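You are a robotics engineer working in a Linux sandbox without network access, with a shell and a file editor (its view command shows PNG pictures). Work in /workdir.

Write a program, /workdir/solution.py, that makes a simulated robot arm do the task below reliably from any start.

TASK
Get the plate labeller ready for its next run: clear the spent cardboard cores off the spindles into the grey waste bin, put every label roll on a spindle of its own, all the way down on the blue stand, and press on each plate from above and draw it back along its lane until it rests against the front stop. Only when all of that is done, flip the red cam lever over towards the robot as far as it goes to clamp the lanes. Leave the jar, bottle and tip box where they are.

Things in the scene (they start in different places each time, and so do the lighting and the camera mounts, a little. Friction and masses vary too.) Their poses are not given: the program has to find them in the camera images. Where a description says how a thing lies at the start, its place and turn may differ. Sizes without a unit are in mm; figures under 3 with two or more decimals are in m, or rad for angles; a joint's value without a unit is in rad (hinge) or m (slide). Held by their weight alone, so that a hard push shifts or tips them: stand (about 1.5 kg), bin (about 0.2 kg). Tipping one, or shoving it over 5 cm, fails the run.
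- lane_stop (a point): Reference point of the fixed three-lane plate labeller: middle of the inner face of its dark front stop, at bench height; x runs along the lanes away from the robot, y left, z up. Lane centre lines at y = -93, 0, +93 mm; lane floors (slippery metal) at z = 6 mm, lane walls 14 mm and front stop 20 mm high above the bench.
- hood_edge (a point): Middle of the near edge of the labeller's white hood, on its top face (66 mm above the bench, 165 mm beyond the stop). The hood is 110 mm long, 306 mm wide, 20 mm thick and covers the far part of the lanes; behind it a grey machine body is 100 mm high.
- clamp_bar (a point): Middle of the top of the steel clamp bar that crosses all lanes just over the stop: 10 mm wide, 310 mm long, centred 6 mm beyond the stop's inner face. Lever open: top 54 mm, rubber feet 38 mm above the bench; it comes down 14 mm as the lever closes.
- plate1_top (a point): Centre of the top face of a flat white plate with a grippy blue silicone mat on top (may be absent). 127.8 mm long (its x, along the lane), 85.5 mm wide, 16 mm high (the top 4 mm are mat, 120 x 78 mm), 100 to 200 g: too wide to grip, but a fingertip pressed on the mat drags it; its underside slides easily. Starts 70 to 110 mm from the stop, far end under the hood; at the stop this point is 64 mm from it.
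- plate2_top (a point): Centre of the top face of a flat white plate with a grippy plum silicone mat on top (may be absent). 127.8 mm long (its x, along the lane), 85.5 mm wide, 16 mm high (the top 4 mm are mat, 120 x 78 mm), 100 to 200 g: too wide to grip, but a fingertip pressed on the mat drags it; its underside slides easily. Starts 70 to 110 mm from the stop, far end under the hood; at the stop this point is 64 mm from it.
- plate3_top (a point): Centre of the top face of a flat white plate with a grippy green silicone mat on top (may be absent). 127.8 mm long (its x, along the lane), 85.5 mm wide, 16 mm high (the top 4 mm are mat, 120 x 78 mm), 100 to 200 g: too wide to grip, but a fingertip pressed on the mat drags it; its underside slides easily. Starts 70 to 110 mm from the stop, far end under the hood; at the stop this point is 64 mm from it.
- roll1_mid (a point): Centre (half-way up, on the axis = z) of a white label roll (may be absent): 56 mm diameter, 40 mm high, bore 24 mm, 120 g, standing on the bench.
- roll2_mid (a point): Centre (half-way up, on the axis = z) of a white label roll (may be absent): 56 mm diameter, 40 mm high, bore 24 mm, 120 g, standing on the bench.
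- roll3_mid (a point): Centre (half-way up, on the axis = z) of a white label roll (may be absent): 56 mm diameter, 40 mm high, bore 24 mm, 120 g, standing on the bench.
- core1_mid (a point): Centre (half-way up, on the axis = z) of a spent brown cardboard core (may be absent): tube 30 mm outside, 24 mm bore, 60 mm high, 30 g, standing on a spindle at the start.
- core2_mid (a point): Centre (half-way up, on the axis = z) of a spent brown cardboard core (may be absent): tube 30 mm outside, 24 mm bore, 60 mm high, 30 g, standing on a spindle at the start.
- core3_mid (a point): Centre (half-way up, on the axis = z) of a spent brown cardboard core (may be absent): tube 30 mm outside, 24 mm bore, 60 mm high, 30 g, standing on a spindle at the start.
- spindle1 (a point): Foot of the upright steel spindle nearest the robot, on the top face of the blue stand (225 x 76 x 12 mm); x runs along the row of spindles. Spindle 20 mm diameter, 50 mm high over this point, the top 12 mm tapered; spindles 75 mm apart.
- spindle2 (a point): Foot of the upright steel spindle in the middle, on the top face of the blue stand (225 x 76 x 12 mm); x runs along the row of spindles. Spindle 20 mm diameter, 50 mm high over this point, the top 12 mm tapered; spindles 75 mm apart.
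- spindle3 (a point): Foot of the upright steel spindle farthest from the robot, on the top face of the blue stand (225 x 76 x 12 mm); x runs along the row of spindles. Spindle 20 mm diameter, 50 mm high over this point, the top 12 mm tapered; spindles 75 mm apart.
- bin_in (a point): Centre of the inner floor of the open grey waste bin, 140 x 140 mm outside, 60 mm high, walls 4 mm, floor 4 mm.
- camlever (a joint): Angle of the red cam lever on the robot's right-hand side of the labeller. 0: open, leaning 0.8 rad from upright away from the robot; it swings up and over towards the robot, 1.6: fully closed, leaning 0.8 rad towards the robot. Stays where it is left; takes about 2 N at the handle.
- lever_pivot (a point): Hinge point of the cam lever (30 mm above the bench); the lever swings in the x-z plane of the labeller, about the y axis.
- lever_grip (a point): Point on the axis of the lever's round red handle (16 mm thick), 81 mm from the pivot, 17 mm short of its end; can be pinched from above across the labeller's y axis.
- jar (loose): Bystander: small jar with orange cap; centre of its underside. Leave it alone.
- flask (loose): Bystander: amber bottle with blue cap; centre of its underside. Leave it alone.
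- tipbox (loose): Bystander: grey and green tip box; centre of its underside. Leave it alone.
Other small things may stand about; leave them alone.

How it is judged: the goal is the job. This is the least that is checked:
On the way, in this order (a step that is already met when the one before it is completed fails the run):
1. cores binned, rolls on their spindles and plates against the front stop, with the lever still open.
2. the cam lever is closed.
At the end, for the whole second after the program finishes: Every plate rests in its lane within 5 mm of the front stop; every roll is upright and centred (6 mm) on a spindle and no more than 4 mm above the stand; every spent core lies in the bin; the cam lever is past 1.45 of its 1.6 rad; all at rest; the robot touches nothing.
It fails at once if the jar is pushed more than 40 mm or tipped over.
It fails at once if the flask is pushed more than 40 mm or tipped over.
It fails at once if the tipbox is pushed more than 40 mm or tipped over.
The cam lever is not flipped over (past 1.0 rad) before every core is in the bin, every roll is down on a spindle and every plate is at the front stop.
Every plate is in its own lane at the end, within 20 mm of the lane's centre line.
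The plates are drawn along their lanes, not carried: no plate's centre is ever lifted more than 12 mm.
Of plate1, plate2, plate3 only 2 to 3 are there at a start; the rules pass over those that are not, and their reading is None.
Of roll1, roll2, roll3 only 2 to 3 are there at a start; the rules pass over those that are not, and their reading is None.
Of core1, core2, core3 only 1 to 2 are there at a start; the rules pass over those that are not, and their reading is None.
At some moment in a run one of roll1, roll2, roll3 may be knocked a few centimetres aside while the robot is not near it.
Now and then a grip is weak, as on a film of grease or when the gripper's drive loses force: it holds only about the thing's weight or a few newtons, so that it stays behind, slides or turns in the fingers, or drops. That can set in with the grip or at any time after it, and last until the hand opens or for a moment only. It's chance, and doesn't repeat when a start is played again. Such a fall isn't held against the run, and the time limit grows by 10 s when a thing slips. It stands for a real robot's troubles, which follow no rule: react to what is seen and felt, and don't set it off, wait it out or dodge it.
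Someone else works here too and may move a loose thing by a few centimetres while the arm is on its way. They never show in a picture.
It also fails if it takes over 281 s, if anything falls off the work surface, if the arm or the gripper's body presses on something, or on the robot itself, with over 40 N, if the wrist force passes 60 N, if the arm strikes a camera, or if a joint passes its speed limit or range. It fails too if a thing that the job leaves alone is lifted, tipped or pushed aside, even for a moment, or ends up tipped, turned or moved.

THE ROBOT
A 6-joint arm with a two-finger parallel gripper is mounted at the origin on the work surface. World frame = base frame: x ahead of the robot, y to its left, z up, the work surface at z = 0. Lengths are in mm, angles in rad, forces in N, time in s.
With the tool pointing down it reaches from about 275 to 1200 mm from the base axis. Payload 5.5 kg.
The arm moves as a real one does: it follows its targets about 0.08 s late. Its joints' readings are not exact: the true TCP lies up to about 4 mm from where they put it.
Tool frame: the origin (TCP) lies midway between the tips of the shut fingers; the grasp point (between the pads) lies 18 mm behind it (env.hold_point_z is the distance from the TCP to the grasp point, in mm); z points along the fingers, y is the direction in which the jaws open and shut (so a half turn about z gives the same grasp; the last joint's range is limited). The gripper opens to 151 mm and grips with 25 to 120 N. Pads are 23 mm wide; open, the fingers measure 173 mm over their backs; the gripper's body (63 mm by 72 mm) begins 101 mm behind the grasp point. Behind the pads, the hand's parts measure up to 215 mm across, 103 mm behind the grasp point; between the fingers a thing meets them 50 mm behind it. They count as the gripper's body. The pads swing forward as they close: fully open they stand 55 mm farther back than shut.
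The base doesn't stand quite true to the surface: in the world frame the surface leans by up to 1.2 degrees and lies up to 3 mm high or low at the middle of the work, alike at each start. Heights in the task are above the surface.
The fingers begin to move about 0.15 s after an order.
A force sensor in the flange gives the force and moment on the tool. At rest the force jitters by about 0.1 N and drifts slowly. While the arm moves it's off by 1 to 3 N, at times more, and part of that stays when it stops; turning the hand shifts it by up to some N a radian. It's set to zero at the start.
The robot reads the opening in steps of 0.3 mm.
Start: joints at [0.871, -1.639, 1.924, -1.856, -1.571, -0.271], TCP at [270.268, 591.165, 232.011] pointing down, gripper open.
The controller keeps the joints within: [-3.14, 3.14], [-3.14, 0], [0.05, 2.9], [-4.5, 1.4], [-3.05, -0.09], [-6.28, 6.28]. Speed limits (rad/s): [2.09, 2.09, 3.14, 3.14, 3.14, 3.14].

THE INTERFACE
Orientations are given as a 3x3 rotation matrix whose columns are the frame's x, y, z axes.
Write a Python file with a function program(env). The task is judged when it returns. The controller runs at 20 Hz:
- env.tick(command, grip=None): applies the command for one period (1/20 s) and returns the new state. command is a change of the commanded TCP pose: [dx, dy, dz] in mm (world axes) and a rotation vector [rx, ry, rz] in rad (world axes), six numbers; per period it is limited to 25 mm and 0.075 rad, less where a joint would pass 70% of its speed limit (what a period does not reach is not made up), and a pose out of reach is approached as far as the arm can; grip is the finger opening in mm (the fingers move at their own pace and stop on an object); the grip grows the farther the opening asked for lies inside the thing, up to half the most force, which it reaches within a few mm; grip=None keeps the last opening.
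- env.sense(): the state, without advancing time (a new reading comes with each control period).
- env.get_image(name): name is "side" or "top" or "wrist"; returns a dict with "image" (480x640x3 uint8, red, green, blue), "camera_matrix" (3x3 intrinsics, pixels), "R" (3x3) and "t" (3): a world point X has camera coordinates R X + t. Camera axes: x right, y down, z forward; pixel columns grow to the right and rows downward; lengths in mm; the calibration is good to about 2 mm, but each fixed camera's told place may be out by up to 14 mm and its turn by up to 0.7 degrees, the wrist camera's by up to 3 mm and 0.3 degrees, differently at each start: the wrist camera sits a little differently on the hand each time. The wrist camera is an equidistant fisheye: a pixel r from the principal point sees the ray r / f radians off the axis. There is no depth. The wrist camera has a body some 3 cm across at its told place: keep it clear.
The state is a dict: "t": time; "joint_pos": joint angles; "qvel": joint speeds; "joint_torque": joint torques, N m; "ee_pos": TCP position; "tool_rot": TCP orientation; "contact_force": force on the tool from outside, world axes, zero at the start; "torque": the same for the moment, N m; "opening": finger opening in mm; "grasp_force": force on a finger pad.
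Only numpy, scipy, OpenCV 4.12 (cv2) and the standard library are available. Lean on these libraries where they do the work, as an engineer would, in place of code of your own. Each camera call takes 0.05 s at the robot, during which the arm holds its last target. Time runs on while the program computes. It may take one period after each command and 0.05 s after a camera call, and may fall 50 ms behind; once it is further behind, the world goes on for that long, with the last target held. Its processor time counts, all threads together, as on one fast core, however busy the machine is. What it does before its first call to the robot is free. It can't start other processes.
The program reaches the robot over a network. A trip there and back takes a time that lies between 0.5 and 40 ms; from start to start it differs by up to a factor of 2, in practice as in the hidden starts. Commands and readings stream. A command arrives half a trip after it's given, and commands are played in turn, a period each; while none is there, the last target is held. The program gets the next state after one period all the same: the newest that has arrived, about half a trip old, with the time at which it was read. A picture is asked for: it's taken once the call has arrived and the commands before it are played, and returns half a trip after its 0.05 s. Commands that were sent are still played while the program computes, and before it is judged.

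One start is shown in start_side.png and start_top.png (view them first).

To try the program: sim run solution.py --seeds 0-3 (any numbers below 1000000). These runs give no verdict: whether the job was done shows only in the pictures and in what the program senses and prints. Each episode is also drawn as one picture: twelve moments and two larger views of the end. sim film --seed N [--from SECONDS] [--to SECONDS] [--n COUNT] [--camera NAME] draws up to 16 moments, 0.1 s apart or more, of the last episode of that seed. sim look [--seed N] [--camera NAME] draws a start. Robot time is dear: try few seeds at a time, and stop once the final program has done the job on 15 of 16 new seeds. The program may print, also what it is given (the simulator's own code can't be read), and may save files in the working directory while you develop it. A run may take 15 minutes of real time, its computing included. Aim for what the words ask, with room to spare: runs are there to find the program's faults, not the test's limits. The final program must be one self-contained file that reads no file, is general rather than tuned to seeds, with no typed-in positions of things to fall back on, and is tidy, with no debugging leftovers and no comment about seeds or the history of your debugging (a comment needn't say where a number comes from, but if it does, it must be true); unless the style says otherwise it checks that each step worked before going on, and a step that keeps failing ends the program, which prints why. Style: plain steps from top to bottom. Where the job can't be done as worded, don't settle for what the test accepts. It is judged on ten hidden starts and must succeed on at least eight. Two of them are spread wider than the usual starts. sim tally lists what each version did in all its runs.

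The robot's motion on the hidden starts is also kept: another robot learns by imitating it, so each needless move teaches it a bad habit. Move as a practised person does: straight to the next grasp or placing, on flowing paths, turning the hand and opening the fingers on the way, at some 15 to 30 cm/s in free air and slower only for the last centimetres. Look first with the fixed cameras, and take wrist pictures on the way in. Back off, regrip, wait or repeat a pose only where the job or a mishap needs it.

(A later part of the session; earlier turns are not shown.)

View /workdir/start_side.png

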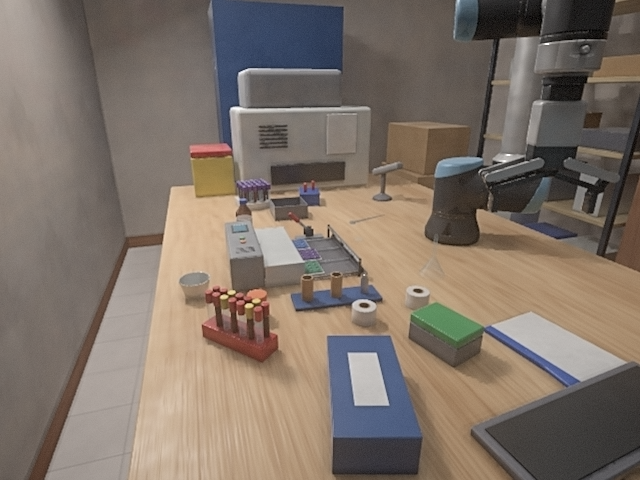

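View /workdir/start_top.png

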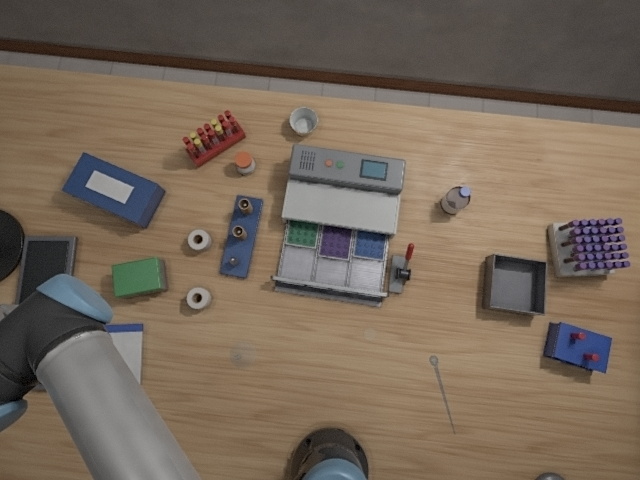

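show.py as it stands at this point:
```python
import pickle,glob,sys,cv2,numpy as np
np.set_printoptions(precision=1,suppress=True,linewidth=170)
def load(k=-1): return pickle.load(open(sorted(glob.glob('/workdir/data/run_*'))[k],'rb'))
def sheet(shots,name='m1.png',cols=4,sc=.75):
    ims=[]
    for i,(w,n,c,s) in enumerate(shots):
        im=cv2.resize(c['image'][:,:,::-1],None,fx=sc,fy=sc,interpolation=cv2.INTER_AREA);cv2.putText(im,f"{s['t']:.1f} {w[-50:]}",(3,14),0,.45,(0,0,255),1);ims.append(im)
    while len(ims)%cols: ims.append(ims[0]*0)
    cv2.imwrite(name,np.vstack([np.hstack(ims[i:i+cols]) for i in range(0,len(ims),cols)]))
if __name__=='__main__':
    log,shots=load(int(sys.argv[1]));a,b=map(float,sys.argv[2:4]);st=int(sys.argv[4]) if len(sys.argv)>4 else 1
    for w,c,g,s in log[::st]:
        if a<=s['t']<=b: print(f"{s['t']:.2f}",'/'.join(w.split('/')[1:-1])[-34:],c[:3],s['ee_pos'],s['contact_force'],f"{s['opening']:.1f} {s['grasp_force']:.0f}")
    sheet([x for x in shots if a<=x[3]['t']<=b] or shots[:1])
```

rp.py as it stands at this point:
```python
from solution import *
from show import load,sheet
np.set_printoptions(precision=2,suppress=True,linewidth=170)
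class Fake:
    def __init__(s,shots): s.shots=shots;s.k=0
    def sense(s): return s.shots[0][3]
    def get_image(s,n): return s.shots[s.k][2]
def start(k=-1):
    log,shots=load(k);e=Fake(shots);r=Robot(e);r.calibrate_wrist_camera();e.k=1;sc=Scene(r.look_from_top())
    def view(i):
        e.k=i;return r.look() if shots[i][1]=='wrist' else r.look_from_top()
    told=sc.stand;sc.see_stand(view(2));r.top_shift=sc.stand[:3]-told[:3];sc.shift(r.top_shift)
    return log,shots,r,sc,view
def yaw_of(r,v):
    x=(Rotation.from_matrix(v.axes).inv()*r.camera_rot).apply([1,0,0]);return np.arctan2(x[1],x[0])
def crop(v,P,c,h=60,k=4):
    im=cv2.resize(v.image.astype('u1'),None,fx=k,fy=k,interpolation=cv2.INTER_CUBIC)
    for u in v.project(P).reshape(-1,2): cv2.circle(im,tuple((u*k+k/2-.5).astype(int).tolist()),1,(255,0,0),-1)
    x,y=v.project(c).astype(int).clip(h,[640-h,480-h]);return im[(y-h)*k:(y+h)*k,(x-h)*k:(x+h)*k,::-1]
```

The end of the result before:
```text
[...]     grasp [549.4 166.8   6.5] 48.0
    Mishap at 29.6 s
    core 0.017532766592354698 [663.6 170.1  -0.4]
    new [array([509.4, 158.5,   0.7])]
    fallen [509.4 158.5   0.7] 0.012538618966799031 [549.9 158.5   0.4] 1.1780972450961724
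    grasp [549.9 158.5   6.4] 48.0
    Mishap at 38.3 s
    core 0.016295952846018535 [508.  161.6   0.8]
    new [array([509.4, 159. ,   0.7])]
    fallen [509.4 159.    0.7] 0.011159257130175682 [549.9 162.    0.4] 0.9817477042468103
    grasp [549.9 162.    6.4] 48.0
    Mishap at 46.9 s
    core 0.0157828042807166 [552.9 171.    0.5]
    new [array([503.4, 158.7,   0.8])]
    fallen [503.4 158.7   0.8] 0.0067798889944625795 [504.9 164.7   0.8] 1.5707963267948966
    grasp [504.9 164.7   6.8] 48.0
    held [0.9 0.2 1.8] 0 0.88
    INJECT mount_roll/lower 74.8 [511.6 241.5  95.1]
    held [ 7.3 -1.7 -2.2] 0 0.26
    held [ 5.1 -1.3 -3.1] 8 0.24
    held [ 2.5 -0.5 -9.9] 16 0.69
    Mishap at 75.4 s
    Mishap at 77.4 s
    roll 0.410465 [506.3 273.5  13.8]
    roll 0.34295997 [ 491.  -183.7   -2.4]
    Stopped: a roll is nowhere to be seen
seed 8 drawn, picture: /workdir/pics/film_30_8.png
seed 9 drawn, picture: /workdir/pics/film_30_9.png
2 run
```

```bash
cd /workdir && for k in -1 -2; do python3 -c "
from show import *
l,s=load($k);print($k,l[-1][3]['t'])
sheet([x for x in s if 4<x[3]['t']<14][:6],'m$k.png',3,1)"; done
```

View /workdir/m-1.png

View /workdir/m-2.png

```text
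-1 79.9583
-2 77.2833
```

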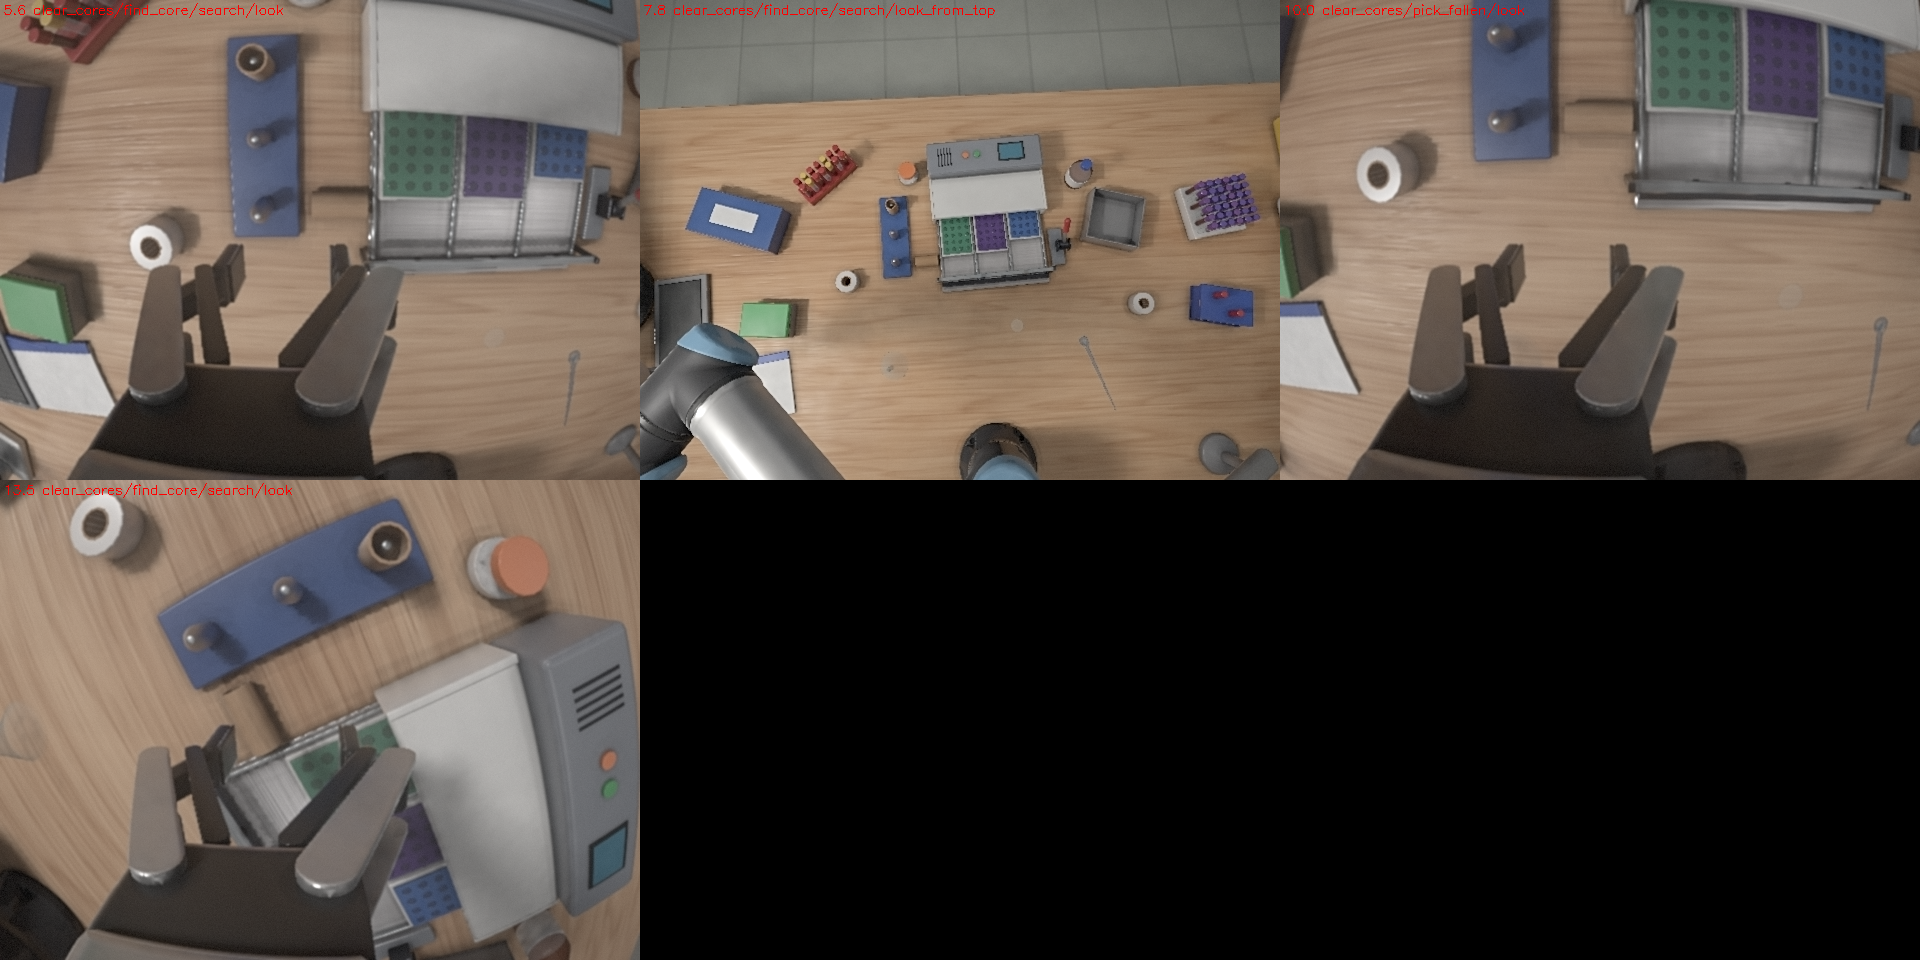

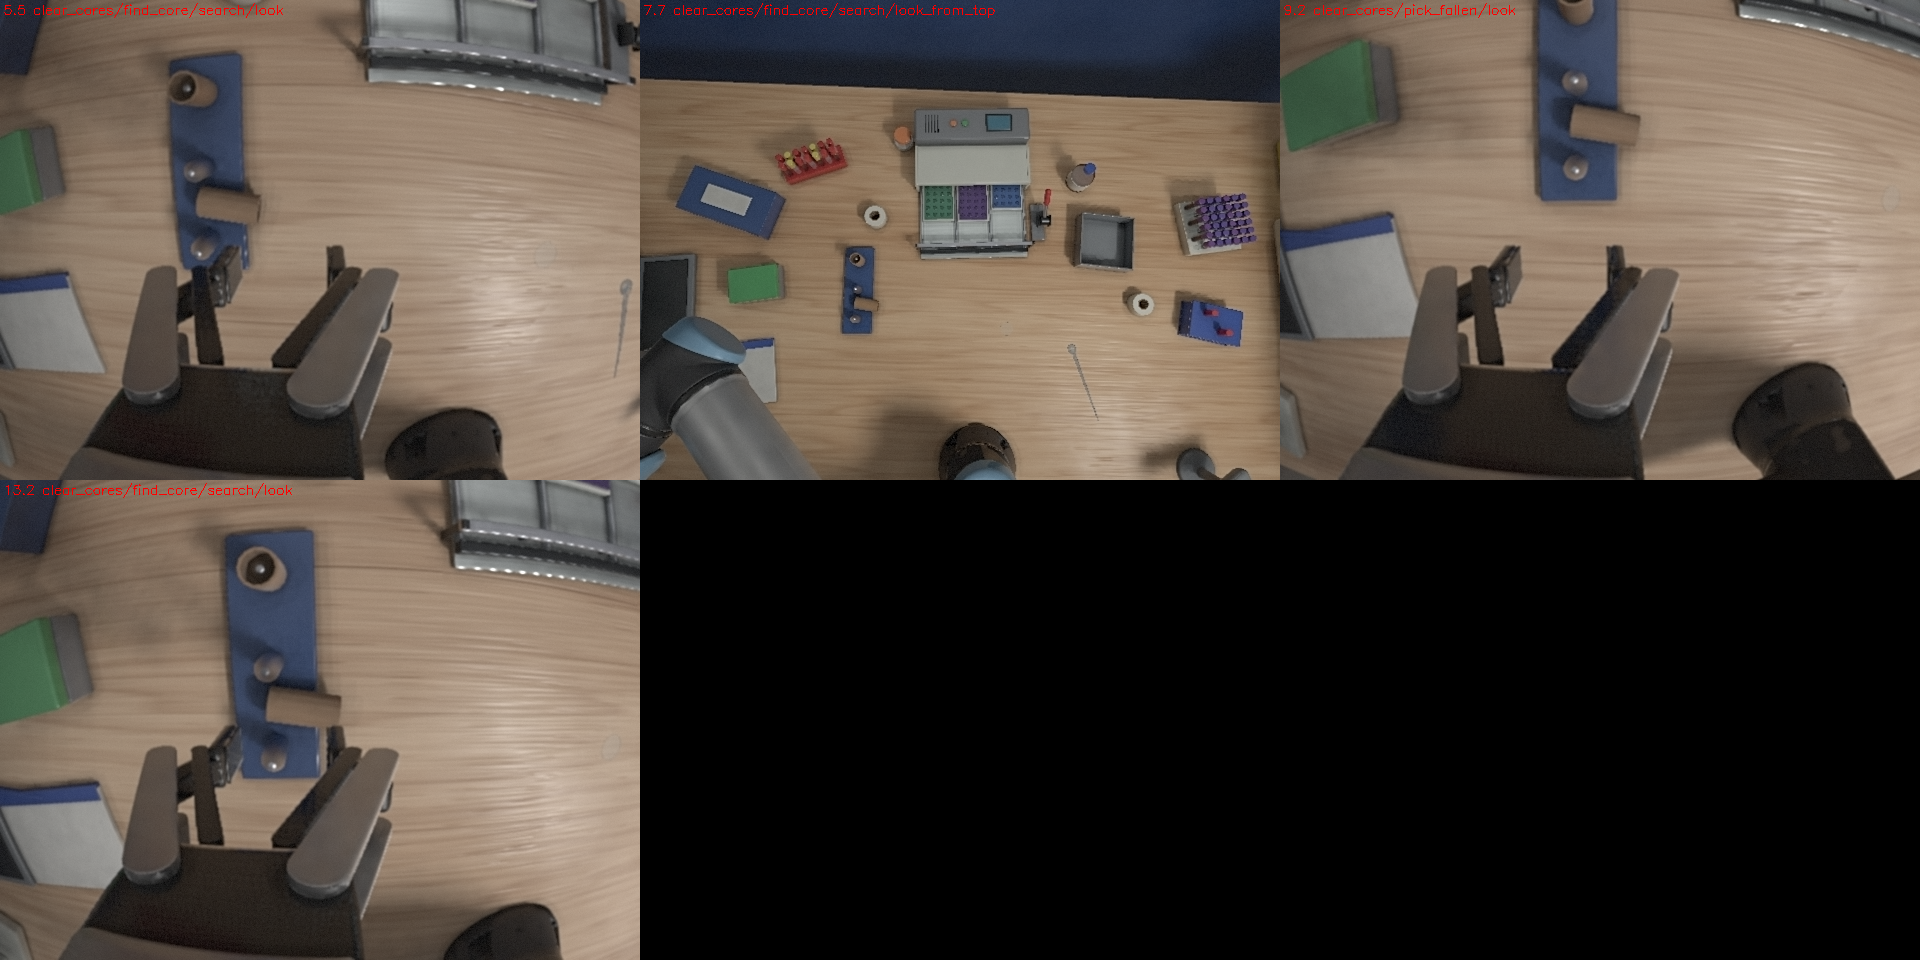

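```bash
cd /workdir && cat > t13.py <<'E'
from rp import *
import glob
n=len(glob.glob('data/run_*'))
for k in range(n):
    log,shots=load(k)
    idx=[(i,s[0].split('/')[-2][:4]+s[1][0],round(s[3]['t'],1)) for i,s in enumerate(shots) if 'clear_cores/find_core' in s[0] or 'clear_cores/pick_fallen' in s[0]]
    if idx: print(k,idx[:7],len(idx))
E
python3 t13.py; python3 show.py -1 74 80 1 | head -70
```

View /workdir/m1.png

```text
5 [(4, 'searw', 7.9)] 1
11 [(4, 'searw', 7.2), (5, 'searw', 8.1), (6, 'seart', 11.4)] 3
12 [(4, 'searw', 7.3), (5, 'searw', 8.2), (6, 'seart', 11.5)] 3
13 [(4, 'searw', 7.7), (5, 'searw', 8.8), (6, 'seart', 12.1)] 3
14 [(4, 'searw', 6.9), (5, 'pickw', 8.2)] 2
15 [(4, 'searw', 6.9), (5, 'seart', 10.7), (6, 'pickw', 14.3)] 3
16 [(4, 'searw', 6.9), (5, 'seart', 10.8), (6, 'pickw', 14.4)] 3
17 [(4, 'searw', 6.4), (5, 'pickw', 7.4), (6, 'searw', 11.5), (7, 'seart', 15.2)] 4
19 [(4, 'searw', 6.2), (5, 'pickw', 7.1)] 2
20 [(4, 'searw', 5.5), (5, 'seart', 7.7), (6, 'pickw', 9.2), (7, 'searw', 13.2), (8, 'seart', 15.3), (9, 'pickw', 16.9), (10, 'searw', 20.9)] 29
21 [(4, 'searw', 5.6), (5, 'seart', 7.8), (6, 'pickw', 10.0), (7, 'searw', 13.5), (8, 'seart', 16.3), (9, 'pickw', 18.4), (10, 'searw', 21.9)] 18
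74.03 mount_roll/carry/travel/move [ 3.1 13.4  0. ] [484.6 129.8 117.5] [-3.3 -1.1 -1. ] 54.4 63
74.08 mount_roll/carry/travel/move [ 2.7 11.7  0. ] [487.8 143.3 117.5] [-4.1 -2.1  0.5] 54.4 63
74.12 mount_roll/carry/travel/move [2.2 9.5 0. ] [490.8 156.1 117.5] [-2.4 -2.2 -1.4] 54.4 63
74.17 mount_roll/carry/travel/move [1.7 7.4 0. ] [493.4 167.5 117.5] [-1.8 -1.5 -1.5] 54.4 63
74.35 mount_roll/lower/move [ 1.8  7.4 -0.2] [497.3 184.9 117.4] [-2.9 -4.9 -1.9] 54.4 63
74.40 mount_roll/lower/move [ 1.8  7.4 -0.4] [497.9 187.6 117.2] [-3.1 -4.8 -1.8] 54.4 63
74.45 mount_roll/lower/move [ 1.8  7.3 -0.6] [499.3 193.2 117.1] [-3.  -3.9 -1.4] 54.4 63
74.50 mount_roll/lower/move [ 1.8  7.3 -0.8] [501.1 200.  116.7] [-3.1 -2.8 -2.3] 54.4 63
74.55 mount_roll/lower/move [ 1.8  7.3 -1. ] [502.9 207.2 116.1] [-1.6 -2.3 -1.9] 54.4 63
74.60 mount_roll/lower/move [ 1.8  7.1 -2. ] [504.7 214.6 115.3] [-2.6 -2.5 -2.5] 54.4 63
74.65 mount_roll/lower/move [ 1.5  6.2 -4.1] [506.5 221.8 114.1] [-1.6 -3.4 -1.3] 54.4 63
74.70 mount_roll/lower/move [ 1.1  4.4 -6. ] [508.4 228.7 111.8] [-2.7 -1.3 -0.6] 54.4 63
74.75 mount_roll/lower/move [ 0.7  2.6 -7.1] [510.  234.5 107.7] [-3.1 -0.7  0.5] 54.4 63
74.80 mount_roll/lower/move [ 0.3  1.2 -7.5] [511.  238.8 101.9] [-3.9 -0.8 -1.1] 54.4 63
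74.85 mount_roll/lower/move [ 0.1  0.3 -6.9] [511.6 241.5  95.1] [-2.4 -1.1 -1.6] 54.4 63
74.90 mount_roll/lower/move [ 0.   0.  -4.8] [511.8 242.9  87.8] [-2.4 -2.6 -1.8] 54.4 63
74.95 mount_roll/lower/move [ 0.   0.  -3.6] [511.7 243.4  81.4] [-2.  -2.5 -3. ] 54.4 63
75.00 mount_roll/lower/move [ 0.   0.  -3.5] [511.5 243.5  76.3] [-2.7 -1.8 -3.2] 54.4 63
75.05 mount_roll/lower/move [ 0.   0.  -3.5] [511.5 243.5  72.4] [-3.3 -2.8 -1.3] 57.0 2
75.10 mount_roll/lower/move [ 0.   0.  -3.5] [511.7 243.5  68.8] [-2.  -2.2 -0.8] 63.1 0
75.15 mount_roll/lower/move [ 0.   0.  -3.5] [511.9 243.6  65.4] [-2.8 -3.  -0.5] 60.8 0
75.20 mount_roll/lower/move [ 0.   0.  -3.5] [511.9 243.6  61.8] [-2.6 -2.8 -1. ] 53.0 0
75.25 mount_roll/lower/move [ 0.   0.  -3.4] [511.9 243.5  58.3] [-2.  -2.  -0.9] 45.2 0
75.38 mount_roll/lower/move [ 0.   0.  -1.1] [511.6 243.5  51.7] [-2.8 -2.3 -0.5] 40.0 0
75.43 mount_roll/lower/brake [0. 0. 0.] [511.7 243.5  51.1] [-3.2 -2.4  1.8] 40.0 1
75.48 find_roll/search/set_fingers [0. 0. 0.] [512.1 243.7  50.9] [-5.5 -2.  10.9] 40.0 6
75.53 find_roll/search/set_fingers [0. 0. 0.] [512.3 243.7  50.9] [-5.6 -2.5  9.6] 40.0 5
75.58 find_roll/search/set_fingers [0. 0. 0.] [512.4 243.7  50.9] [-5.2 -2.7  9.5] 40.0 5
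75.63 find_roll/search/set_fingers [0. 0. 0.] [512.3 243.6  50.9] [-2.7 -2.  -0.3] 42.6 0
75.68 find_roll/search/set_fingers [0. 0. 0.] [512.  243.6  50.6] [-3.3 -2.2  0.3] 50.4 0
75.73 find_roll/search/set_fingers [0. 0. 0.] [511.9 243.6  50.5] [-3.5 -2.4 -0.1] 58.2 0
75.78 find_roll/search/set_fingers [0. 0. 0.] [511.9 243.5  50.4] [-3.3 -2.6  0. ] 66.2 0
75.83 find_roll/search/set_fingers [0. 0. 0.] [511.9 243.5  50.4] [-3.3 -2.5  0. ] 74.3 0
75.88 find_roll/search/move [0.  0.  1.6] [511.9 243.5  50.4] [-3.2 -2.7 -0.3] 77.8 0
75.93 find_roll/search/move [0.  0.  3.1] [511.7 243.5  50.9] [-3.2 -2.2 -1. ] 78.0 0
75.98 find_roll/search/move [0.  0.  5.8] [511.6 243.5  52.6] [-2.4 -2.  -1.5] 78.0 0
76.03 find_roll/search/move [0.  0.  8.1] [511.5 243.5  56. ] [-3.1 -3.1 -1.4] 78.0 0
76.08 find_roll/search/move [ 0.   0.  10.5] [511.4 243.4  61.8] [-2.9 -2.2 -2. ] 78.0 0
76.13 find_roll/search/move [ 0.   0.  10.5] [511.4 243.5  69.9] [-3.4 -2.8 -1.3] 78.0 0
76.18 find_roll/search/move [0.  0.  8.1] [511.6 243.5  79.6] [-3.  -2.6 -0.9] 78.0 0
76.23 find_roll/search/move [0.  0.  5.8] [511.9 243.6  89.4] [-1.7 -1.3 -1. ] 78.0 0
76.28 find_roll/search/move [0.  0.  3.1] [512.2 243.6  97.5] [-2.6 -1.7  0.4] 78.0 0
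76.33 find_roll/search/move [0.  0.  1.6] [512.4 243.6 103.2] [-3.2 -2.5  0.3] 78.0 0
76.47 fetch_roll/go_above/travel/move [-0.5  1.4  0.1] [512.3 243.6 108.6] [-2.5 -2.8 -0.6] 78.0 0
76.52 fetch_roll/go_above/travel/move [-1.   2.8  0.2] [511.9 244.1 108.7] [-2.2 -3.5 -0.8] 78.0 0
76.57 fetch_roll/go_above/travel/move [-1.9  5.2  0.3] [511.2 245.7 108.7] [-1.8 -3.8 -0.8] 78.0 0
76.62 fetch_roll/go_above/travel/move [-2.7  7.4  0.4] [510.  248.9 108.9] [-1.6 -4.1 -0.7] 78.0 0
76.67 fetch_roll/go_above/travel/move [-3.4  9.5  0.6] [508.1 254.2 109.2] [-2.3 -3.4 -0.6] 78.0 0
76.72 fetch_roll/go_above/travel/move [-4.2 11.6  0.7] [505.5 261.6 109.6] [-2.5 -3.5 -1.5] 78.0 0
76.77 fetch_roll/go_above/travel/move [-4.7 13.1  0.8] [502.  271.2 110.1] [-3.3 -3.3 -1. ] 78.0 0
76.82 fetch_roll/go_above/travel/move [-4.7 13.1  0.8] [498.  282.7 110.8] [-3.3 -3.1 -1.5] 78.0 0
76.87 fetch_roll/go_above/travel/move [-4.7 13.1  0.8] [493.5 295.2 111.6] [-1.9 -2.5 -2. ] 78.0 0
76.92 fetch_roll/go_above/travel/move [-4.7 13.2  0.7] [488.8 308.3 112.4] [-3.6 -2.5 -1.1] 78.0 0
76.97 fetch_roll/go_above/travel/move [-4.5 12.6 -0.7] [484.1 321.4 113. ] [-2.3 -1.9 -0.6] 78.0 0
77.02 fetch_roll/go_above/travel/move [-3.7 10.3 -2.7] [479.5 334.4 113.4] [-2.4 -2.3  0.5] 78.0 0
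77.07 fetch_roll/go_above/travel/move [-2.7  7.4 -4.5] [475.3 346.4 112.5] [-2.8 -2.1  0.3] 78.0 0
77.12 fetch_roll/go_above/travel/move [-1.7  4.8 -6.1] [471.8 356.3 109.8] [-2.7 -1.2  0.4] 78.0 0
77.17 fetch_roll/go_above/travel/move [-0.9  2.5 -7.5] [469.2 363.7 105.3] [-3.6 -1.3 -0.4] 78.0 0
77.22 fetch_roll/go_above/travel/move [-0.2  0.5 -6.1] [467.4 368.5  99.3] [-3.7 -0.3  0.7] 78.0 0
77.35 fetch_roll/brake [-0.   0.1 -1.6] [465.1 371.9  86.5] [-3.5 -2.4 -1.5] 78.0 0
77.40 fetch_roll/brake [0. 0. 0.] [465.3 372.2  85.5] [-2.3 -2.2 -0.2] 78.0 0
77.45 find_roll/search/set_fingers [0. 0. 0.] [465.4 372.2  84.7] [-3.2 -2.4 -0.6] 78.0 0
77.50 find_roll/search/set_fingers [0. 0. 0.] [465.4 372.3  84.5] [-3.3 -2.7 -0.2] 78.0 0
77.55 find_roll/search/set_fingers [0. 0. 0.] [465.5 372.3  84.4] [-3.  -2.2 -0.1] 78.0 0
77.60 find_roll/search/set_fingers [0. 0. 0.] [465.5 372.3  84.5] [-3.1 -2.5 -0. ] 80.6 0
77.65 find_roll/search/set_fingers [0. 0. 0.] [465.5 372.3  84.5] [-2.7 -2.7  0.1] 88.4 0
77.70 find_roll/search/set_fingers [0. 0. 0.] [465.6 372.3  84.5] [-3.  -2.8 -0.1] 93.9 0
77.75 find_roll/search/move [0.  0.  1.5] [465.6 372.3  84.5] [-2.7 -2.8 -0.5] 94.2 0
77.80 find_roll/search/move [0. 0. 3.] [465.5 372.3  85. ] [-3.1 -2.1 -1.1] 94.2 0
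77.85 find_roll/search/move [0.  0.  4.8] [465.3 372.2  86.5] [-2.8 -2.6 -1.7] 94.2 0
Exception ignored on flushing sys.stdout:
BrokenPipeError: [Errno 32] Broken pipe
```

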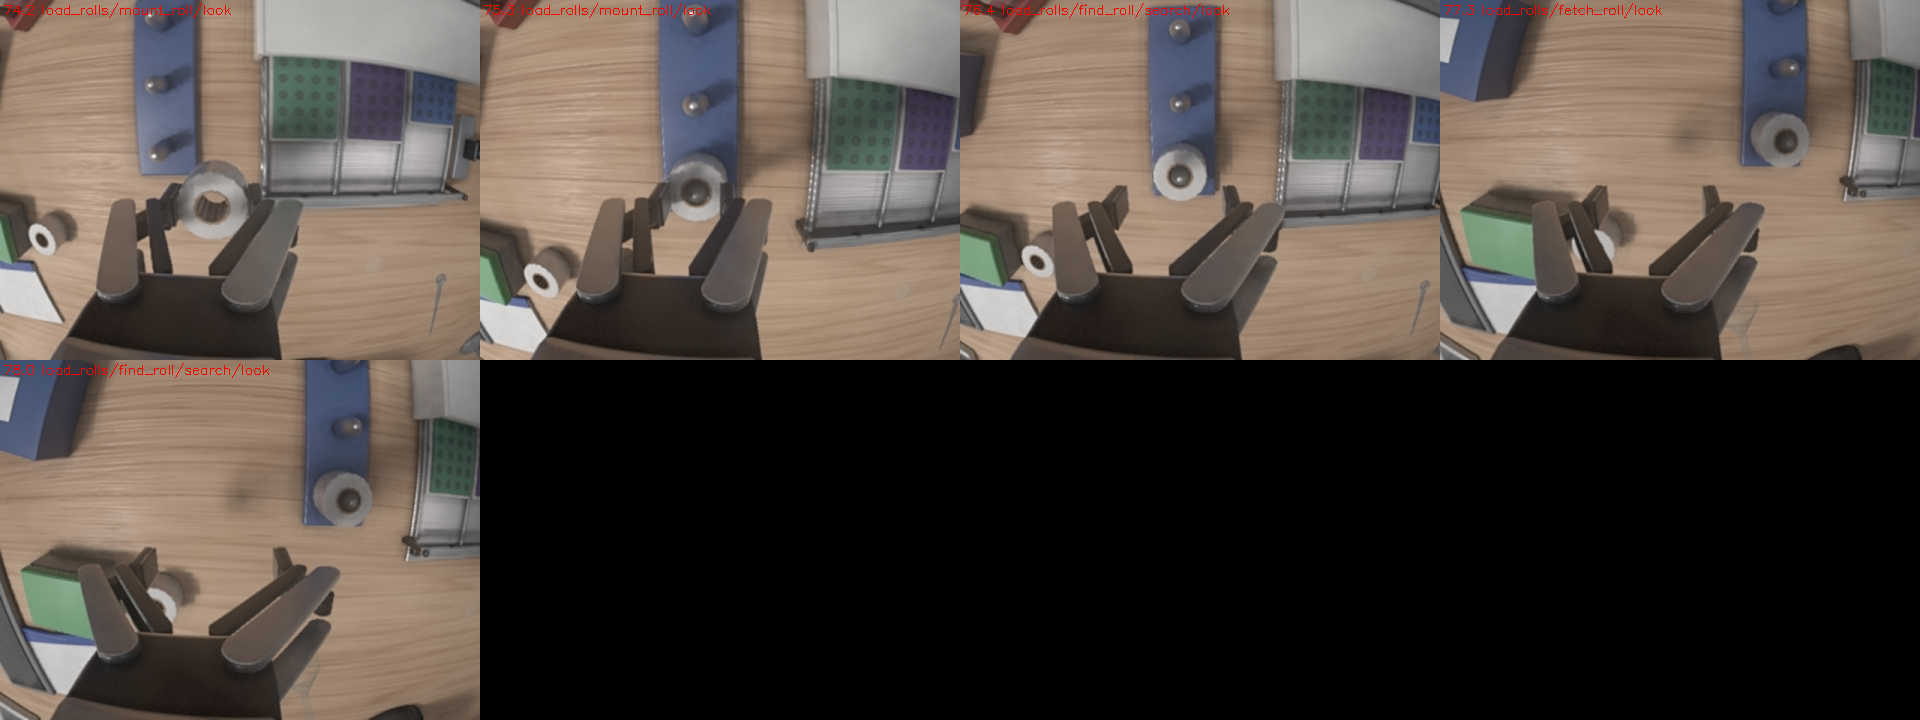

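```bash
cd /workdir && cat > t14.py <<'E'
from rp import *
log,shots,r,sc,view=start(21)
print(sc.rolls)
tops=[i for i,s in enumerate(shots) if s[1]=='top']
for i in tops:
    v=view(i);print(i,shots[i][0],shots[i][3]['t'],[x.round() for x in sc.see_rolls(v,sc.area)])
sheet([shots[i] for i in (tops[0],tops[-3],tops[-2],tops[-1])],'m1.png',2,1)
E
python3 t14.py
```

View /workdir/m1.png

```text
[array([ 373.  , -394.11,   -3.43]), array([466.84, 372.51,   3.1 ])]
1 look_from_top 0.2083 [array([ 373., -394.,   -3.]), array([467., 373.,   3.])]
5 clear_cores/find_core/search/look_from_top 7.8333 [array([ 373., -394.,   -3.]), array([467., 372.,   3.])]
8 clear_cores/find_core/search/look_from_top 16.2833 [array([ 373., -394.,   -3.]), array([467., 373.,   3.])]
11 clear_cores/find_core/search/look_from_top 24.8583 [array([ 373., -394.,   -3.]), array([467., 372.,   3.])]
14 clear_cores/find_core/search/look_from_top 33.375 [array([ 373., -394.,   -3.]), array([467., 372.,   3.])]
17 clear_cores/find_core/search/look_from_top 42.1167 [array([ 373., -394.,   -3.]), array([375., 450.,   5.])]
20 clear_cores/find_core/search/look_from_top 50.725 [array([ 373., -394.,   -3.]), array([375., 450.,   5.])]
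23 clear_cores/bin_core/look_from_top 60.5167 [array([ 373., -394.,   -3.]), array([375., 450.,   5.])]
26 clear_cores/bin_core/look_from_top 68.1583 [array([ 373., -394.,   -3.]), array([375., 450.,   5.])]
34 load_rolls/find_roll/search/look_from_top 80.0417 [array([375., 450.,   5.])]
```

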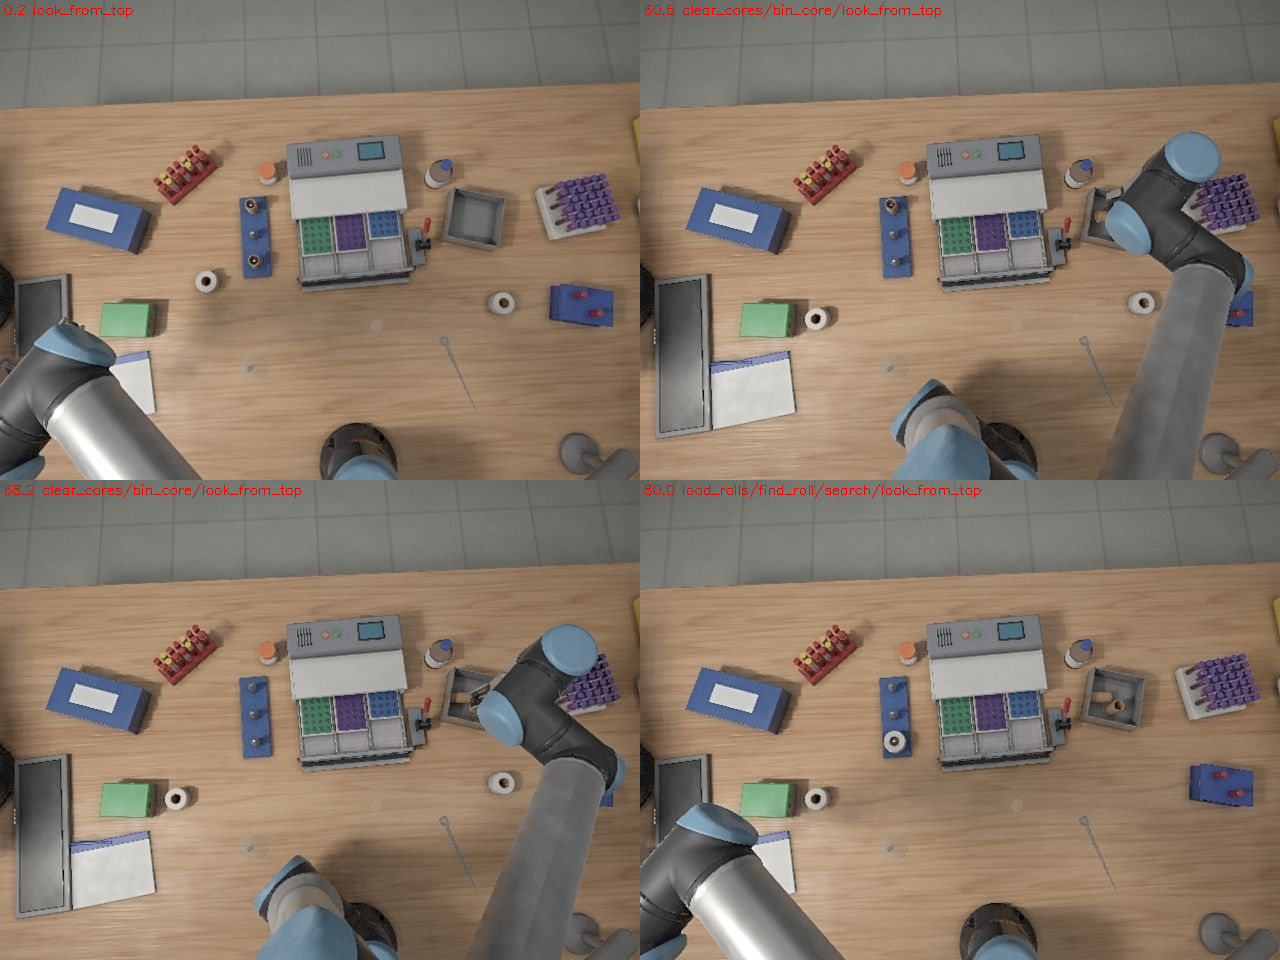

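```bash
cd /workdir && cat > t15.py <<'E'
from rp import *
import pickle
rows=[];D=[]
for k,ti,wi in [(11,6,4),(12,6,4),(13,6,4),(14,None,5),(15,5,6),(16,5,6),(17,None,5),(19,None,5),(20,5,6),(21,5,6),(21,20,21)]:
    log,shots,r,sc,view=start(k)
    if ti:
        v=view(ti);P=sc.new_things(v)
    else: P=[{14:np.array([600,-84,3.]),17:np.array([574,-83,4.]),19:np.array([599,-85,4.])}[k]];v=sc.first_view
    print(k,P)
    if not P: continue
    p=P[0];pl=grid(80,80,1.0)[::-1,::-1]+p+15*UP
    a,b=v.colours(pl),sc.first_view.colours(pl);w=view(wi).colours(pl)
    ch=np.log((a+8)/(b+8));ch-=np.median(ch,axis=(0,1))
    rows.append(np.vstack([a,b,(128+ch*400).clip(0,255),w])[:,:,::-1].astype('u1'))
cv2.imwrite('m1.png',np.hstack(rows))
E
python3 t15.py
```

View /workdir/m1.png

```text
11 [array([570.57, -76.03,   4.01])]
12 [array([548.75, 669.15,   5.27]), array([ 655.21, -136.69,   -3.24])]
13 [array([ 515.44, -190.66,   -2.63])]
14 [array([600., -84.,   3.])]
15 [array([549.32, 672.57,   5.29]), array([ 655.33, -136.62,   -3.24])]
16 [array([ 515.22, -191.04,   -2.64])]
17 [array([574., -83.,   4.])]
19 [array([599., -85.,   4.])]
20 [array([388.47, 294.13,  14.99])]
21 [array([512.03, 156.73,   0.69]), array([577.19, -42.84,  20.28])]
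21 [array([372.35, 450.27,   4.6 ]), array([503.5 , 158.66,   0.78])]
```

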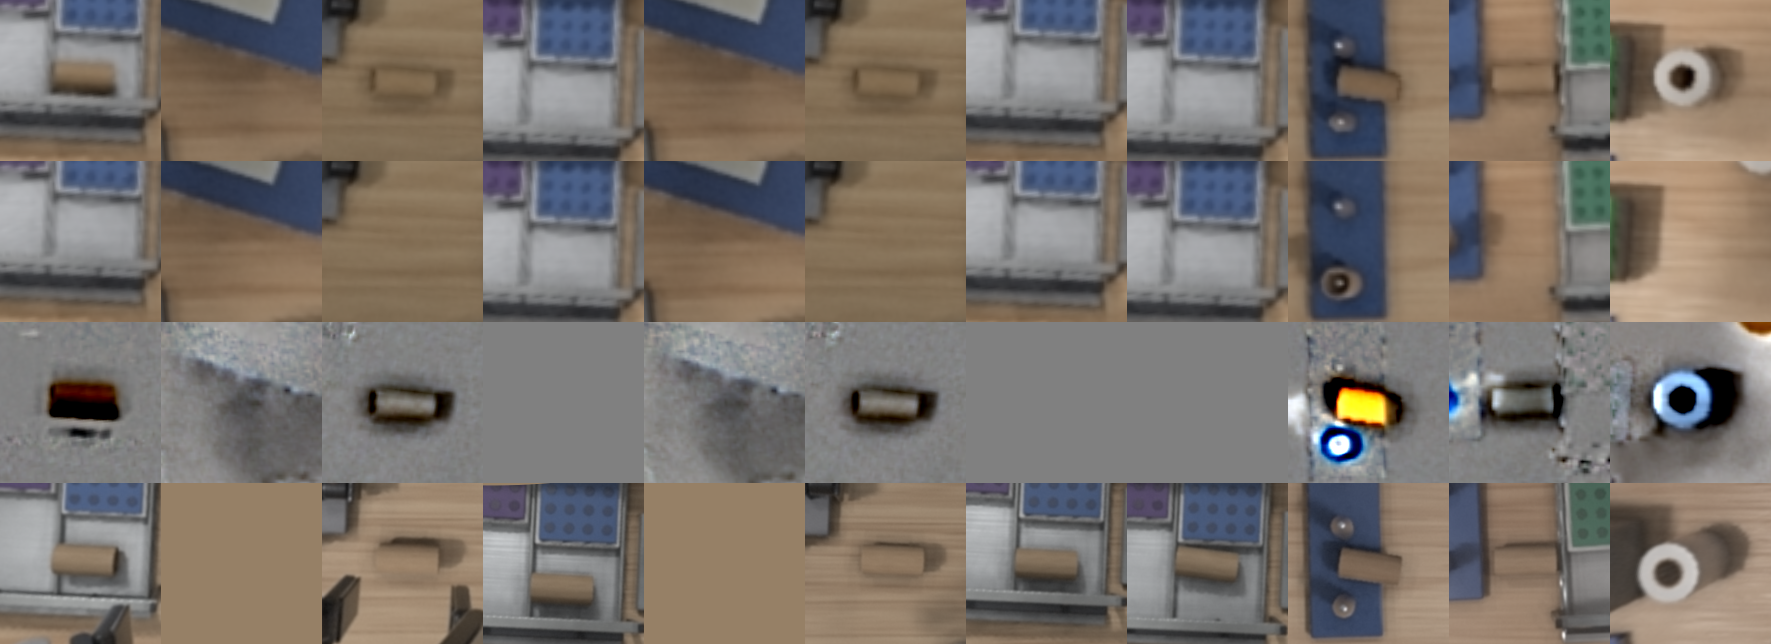

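```bash
cd /workdir && cat > t16.py <<'E'
from rp import *
import time
def find_patch2(seen, contrast, points, allowed, half_x, half_y, yaws):
    cell = apart(points[0, 0], points[0, 1])
    seen = cv2.GaussianBlur(seen, (0, 0), 1.5 / cell)
    def moved(picture, by):
        return cv2.warpAffine(picture, np.array([[1, 0, -by[1] / cell], [0, 1, -by[0] / cell]]), picture.shape[1::-1], borderMode=cv2.BORDER_REPLICATE)
    def side_score(side, yaw):
        outward = turned(yaw) @ side[0, 3:6]
        step = contrast(moved(seen, -3 * outward), moved(seen, 3 * outward))
        return np.mean([moved(step, spot) for spot in side[:, :3] @ turned(yaw).T], axis=0)
    sides = box_outline(half_x, half_y, 0, DARK)[2::4].reshape(4, -1, 9)
    c = np.array([[side_score(side, yaw) for side in sides] for yaw in yaws])
    return c*allowed
def edge_c(a,b): return np.sqrt(norm(a-b).clip(0,.35))
def brown_c(a,b):
    tint=a[...,0]-a[...,2]
    return edge_c(a,b)*ramp(tint,.18,.28)*ramp(a[...,0]-a[...,1],.42,.32)
def best(c,pts,yaws,truth,mode):
    s={'min':c.min(1),'geo':np.prod(c+1e-4,1)**.25}[mode]
    o=[]
    for m in (apart(pts,truth)<14,apart(pts,truth)>=14):
        t,i,j=np.unravel_index((s*m).argmax(),s.shape);o.append(f'{s[t,i,j]:.2f} {(pts[i,j]-truth)[:2].round()} {yaws[t]:.2f}')
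    return ' | '.join(o)
yaws=np.arange(0,np.pi,np.pi/16)
T={11:(572,-76,4),12:(655,-137,-3),13:(515,-191,-3),14:(572,-84,4),15:(655,-137,-3),16:(515,-191,-3),17:(574,-83,4),19:(599,-85,4),20:(385,296,15),21:(508,158,1)}
if __name__=='__main__':
  for k,idx in [(11,(4,5,6)),(12,(4,5,6)),(13,(4,5,6)),(14,(4,5)),(15,(4,6)),(16,(4,6)),(17,(4,5)),(19,(4,5)),(20,(4,5,6,7)),(21,(4,5,6,7,9))]:
    log,shots,r,sc,view=start(k);tr=np.array(T[k],float)
    for i in idx:
        v=view(i);t0=time.time()
        if v.fisheye:
            pts=(grid(200,250,3.)+bench(v.tcp) if 'search' in shots[i][0] else grid(80,80,1.5)+tr)+18*UP
            c=find_patch2(np.log(v.colours(pts)+8),brown_c,pts,sc.unexplained(v,pts),30,15,yaws)
        else:
            pts=sc.area+18*UP
            c=find_patch2(np.log((v.colours(pts)+8)/(sc.first_view.colours(pts)+8)),edge_c,pts,sc.unexplained(v,pts),30,15,yaws)
        print(k,i,shots[i][0].split('/')[-2][:4],shots[i][1][0],best(c,pts,yaws,tr,'min'),'  ||  ',best(c,pts,yaws,tr,'geo'),round(time.time()-t0,2))
E
python3 t16.py
```

```text
11 4 sear w 0.45 [ 2. -2.] 1.57 | 0.35 [ 113. -104.] 2.75   ||   0.51 [ 2. -2.] 1.57 | 0.44 [113. -98.] 2.95 0.18
11 5 sear w 0.30 [-1. -5.] 1.37 | 0.36 [ 101. -230.] 1.57   ||   0.42 [-1. -2.] 1.57 | 0.43 [ 119. -218.] 1.57 0.1
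11 6 sear t 0.50 [ 2. -3.] 1.57 | 0.45 [-74. 321.] 0.20   ||   0.53 [ 2. -3.] 1.57 | 0.51 [-74. 321.] 0.20 0.56
12 4 sear w 0.44 [ 2. -4.] 1.77 | 0.46 [-16.  -4.] 1.57   ||   0.47 [ -4. -10.] 2.75 | 0.49 [-16.  -4.] 1.57 0.1
12 5 sear w 0.37 [-7. -6.] 0.98 | 0.37 [-46. -36.] 0.00   ||   0.43 [-7. -3.] 1.57 | 0.44 [-22. -21.] 0.79 0.1
12 6 sear t 0.33 [-10.  -4.] 2.55 | 0.37 [-130.  452.] 2.95   ||   0.40 [-10.  -4.] 2.55 | 0.41 [-130.  452.] 2.95 0.31
13 4 sear w 0.32 [  4. -13.] 0.39 | 0.38 [ 16. -28.] 1.18   ||   0.40 [10. -4.] 1.57 | 0.44 [43. 17.] 0.98 0.11
13 5 sear w 0.35 [  1. -11.] 2.36 | 0.37 [  7. -65.] 1.57   ||   0.45 [ 7. -5.] 1.57 | 0.41 [37. 16.] 0.98 0.12
13 6 sear t 0.37 [-10.  -0.] 1.37 | 0.45 [-34. 468.] 1.77   ||   0.40 [-10.  -0.] 1.37 | 0.49 [-34. 468.] 1.57 0.37
14 4 sear w 0.35 [2. 3.] 1.57 | 0.36 [113. -96.] 2.75   ||   0.45 [2. 6.] 1.57 | 0.44 [113. -93.] 2.95 0.1
14 5 pick w 0.40 [3. 2.] 1.57 | 0.28 [-62. -66.] 2.16   ||   0.46 [3. 2.] 1.57 | 0.33 [-72. -78.] 0.00 0.05
15 4 sear w 0.43 [-9. -1.] 2.16 | 0.43 [-15.  -4.] 2.55   ||   0.51 [-12.  -4.] 2.55 | 0.50 [-12.  -7.] 2.36 0.1
15 6 pick w 0.45 [-14.   2.] 1.77 | 0.40 [-16.   2.] 1.96   ||   0.50 [-14.   2.] 1.77 | 0.47 [-10. -20.] 1.57 0.05
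16 4 sear w 0.32 [  4. -13.] 0.39 | 0.38 [ 16. -28.] 1.18   ||   0.40 [10. -4.] 1.57 | 0.44 [43. 17.] 0.98 0.1
16 6 pick w 0.37 [ 0. -8.] 1.57 | 0.36 [  0. -15.] 2.36   ||   0.47 [ 8. -8.] 1.57 | 0.44 [38. 20.] 0.98 0.05
17 4 sear w 0.42 [-5.  4.] 1.57 | 0.38 [ 103. -221.] 1.57   ||   0.49 [-5.  4.] 1.57 | 0.44 [ 100. -218.] 1.96 0.1
17 5 pick w 0.35 [-2.  0.] 1.57 | 0.25 [-63. -64.] 1.96   ||   0.44 [0. 0.] 1.57 | 0.30 [-50. -80.] 2.75 0.06
19 4 sear w 0.40 [3. 3.] 1.57 | 0.38 [  66. -216.] 1.57   ||   0.45 [3. 3.] 1.57 | 0.44 [  75. -216.] 1.96 0.1
19 5 pick w 0.42 [0. 2.] 1.37 | 0.33 [-74. -80.] 2.75   ||   0.46 [0. 0.] 1.37 | 0.37 [-76. -80.] 2.75 0.05
20 4 sear w 0.43 [-1. -1.] 1.37 | 0.30 [ 182. -118.] 0.20   ||   0.46 [-1. -1.] 1.37 | 0.37 [ 191. -112.] 0.00 0.11
20 5 sear t 0.56 [-0. 11.] 1.37 | 0.54 [ 4. 15.] 1.37   ||   0.57 [ 4. 11.] 1.37 | 0.57 [ 4. 15.] 1.37 0.31
20 6 pick w 0.42 [ 0. -6.] 1.37 | 0.28 [ 32. -27.] 2.95   ||   0.49 [ 0. -6.] 1.37 | 0.33 [ 10. -27.] 2.55 0.09
20 7 sear w 0.45 [-0. -3.] 1.57 | 0.30 [ 168. -108.] 0.39   ||   0.50 [-0. -3.] 1.57 | 0.37 [ 165. -111.] 0.79 0.14
21 4 sear w 0.35 [2. 2.] 1.57 | 0.34 [23.  5.] 1.96   ||   0.47 [5. 2.] 1.57 | 0.44 [14.  5.] 1.57 0.15
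21 5 sear t 0.41 [11. -5.] 1.57 | 0.37 [ 7. 55.] 1.77   ||   0.46 [11. -5.] 1.57 | 0.42 [15. 55.] 1.57 0.38
21 6 pick w 0.39 [10.  2.] 1.57 | 0.34 [18.  4.] 2.16   ||   0.50 [10.  3.] 1.57 | 0.47 [14.  4.] 1.57 0.06
21 7 sear w 0.42 [0. 3.] 1.57 | 0.37 [21.  6.] 1.96   ||   0.49 [0. 3.] 1.57 | 0.44 [42.  9.] 1.57 0.11
21 9 pick w 0.42 [10.  3.] 1.57 | 0.37 [12.  8.] 1.57   ||   0.52 [9. 6.] 1.57 | 0.48 [12.  8.] 1.57 0.06
```

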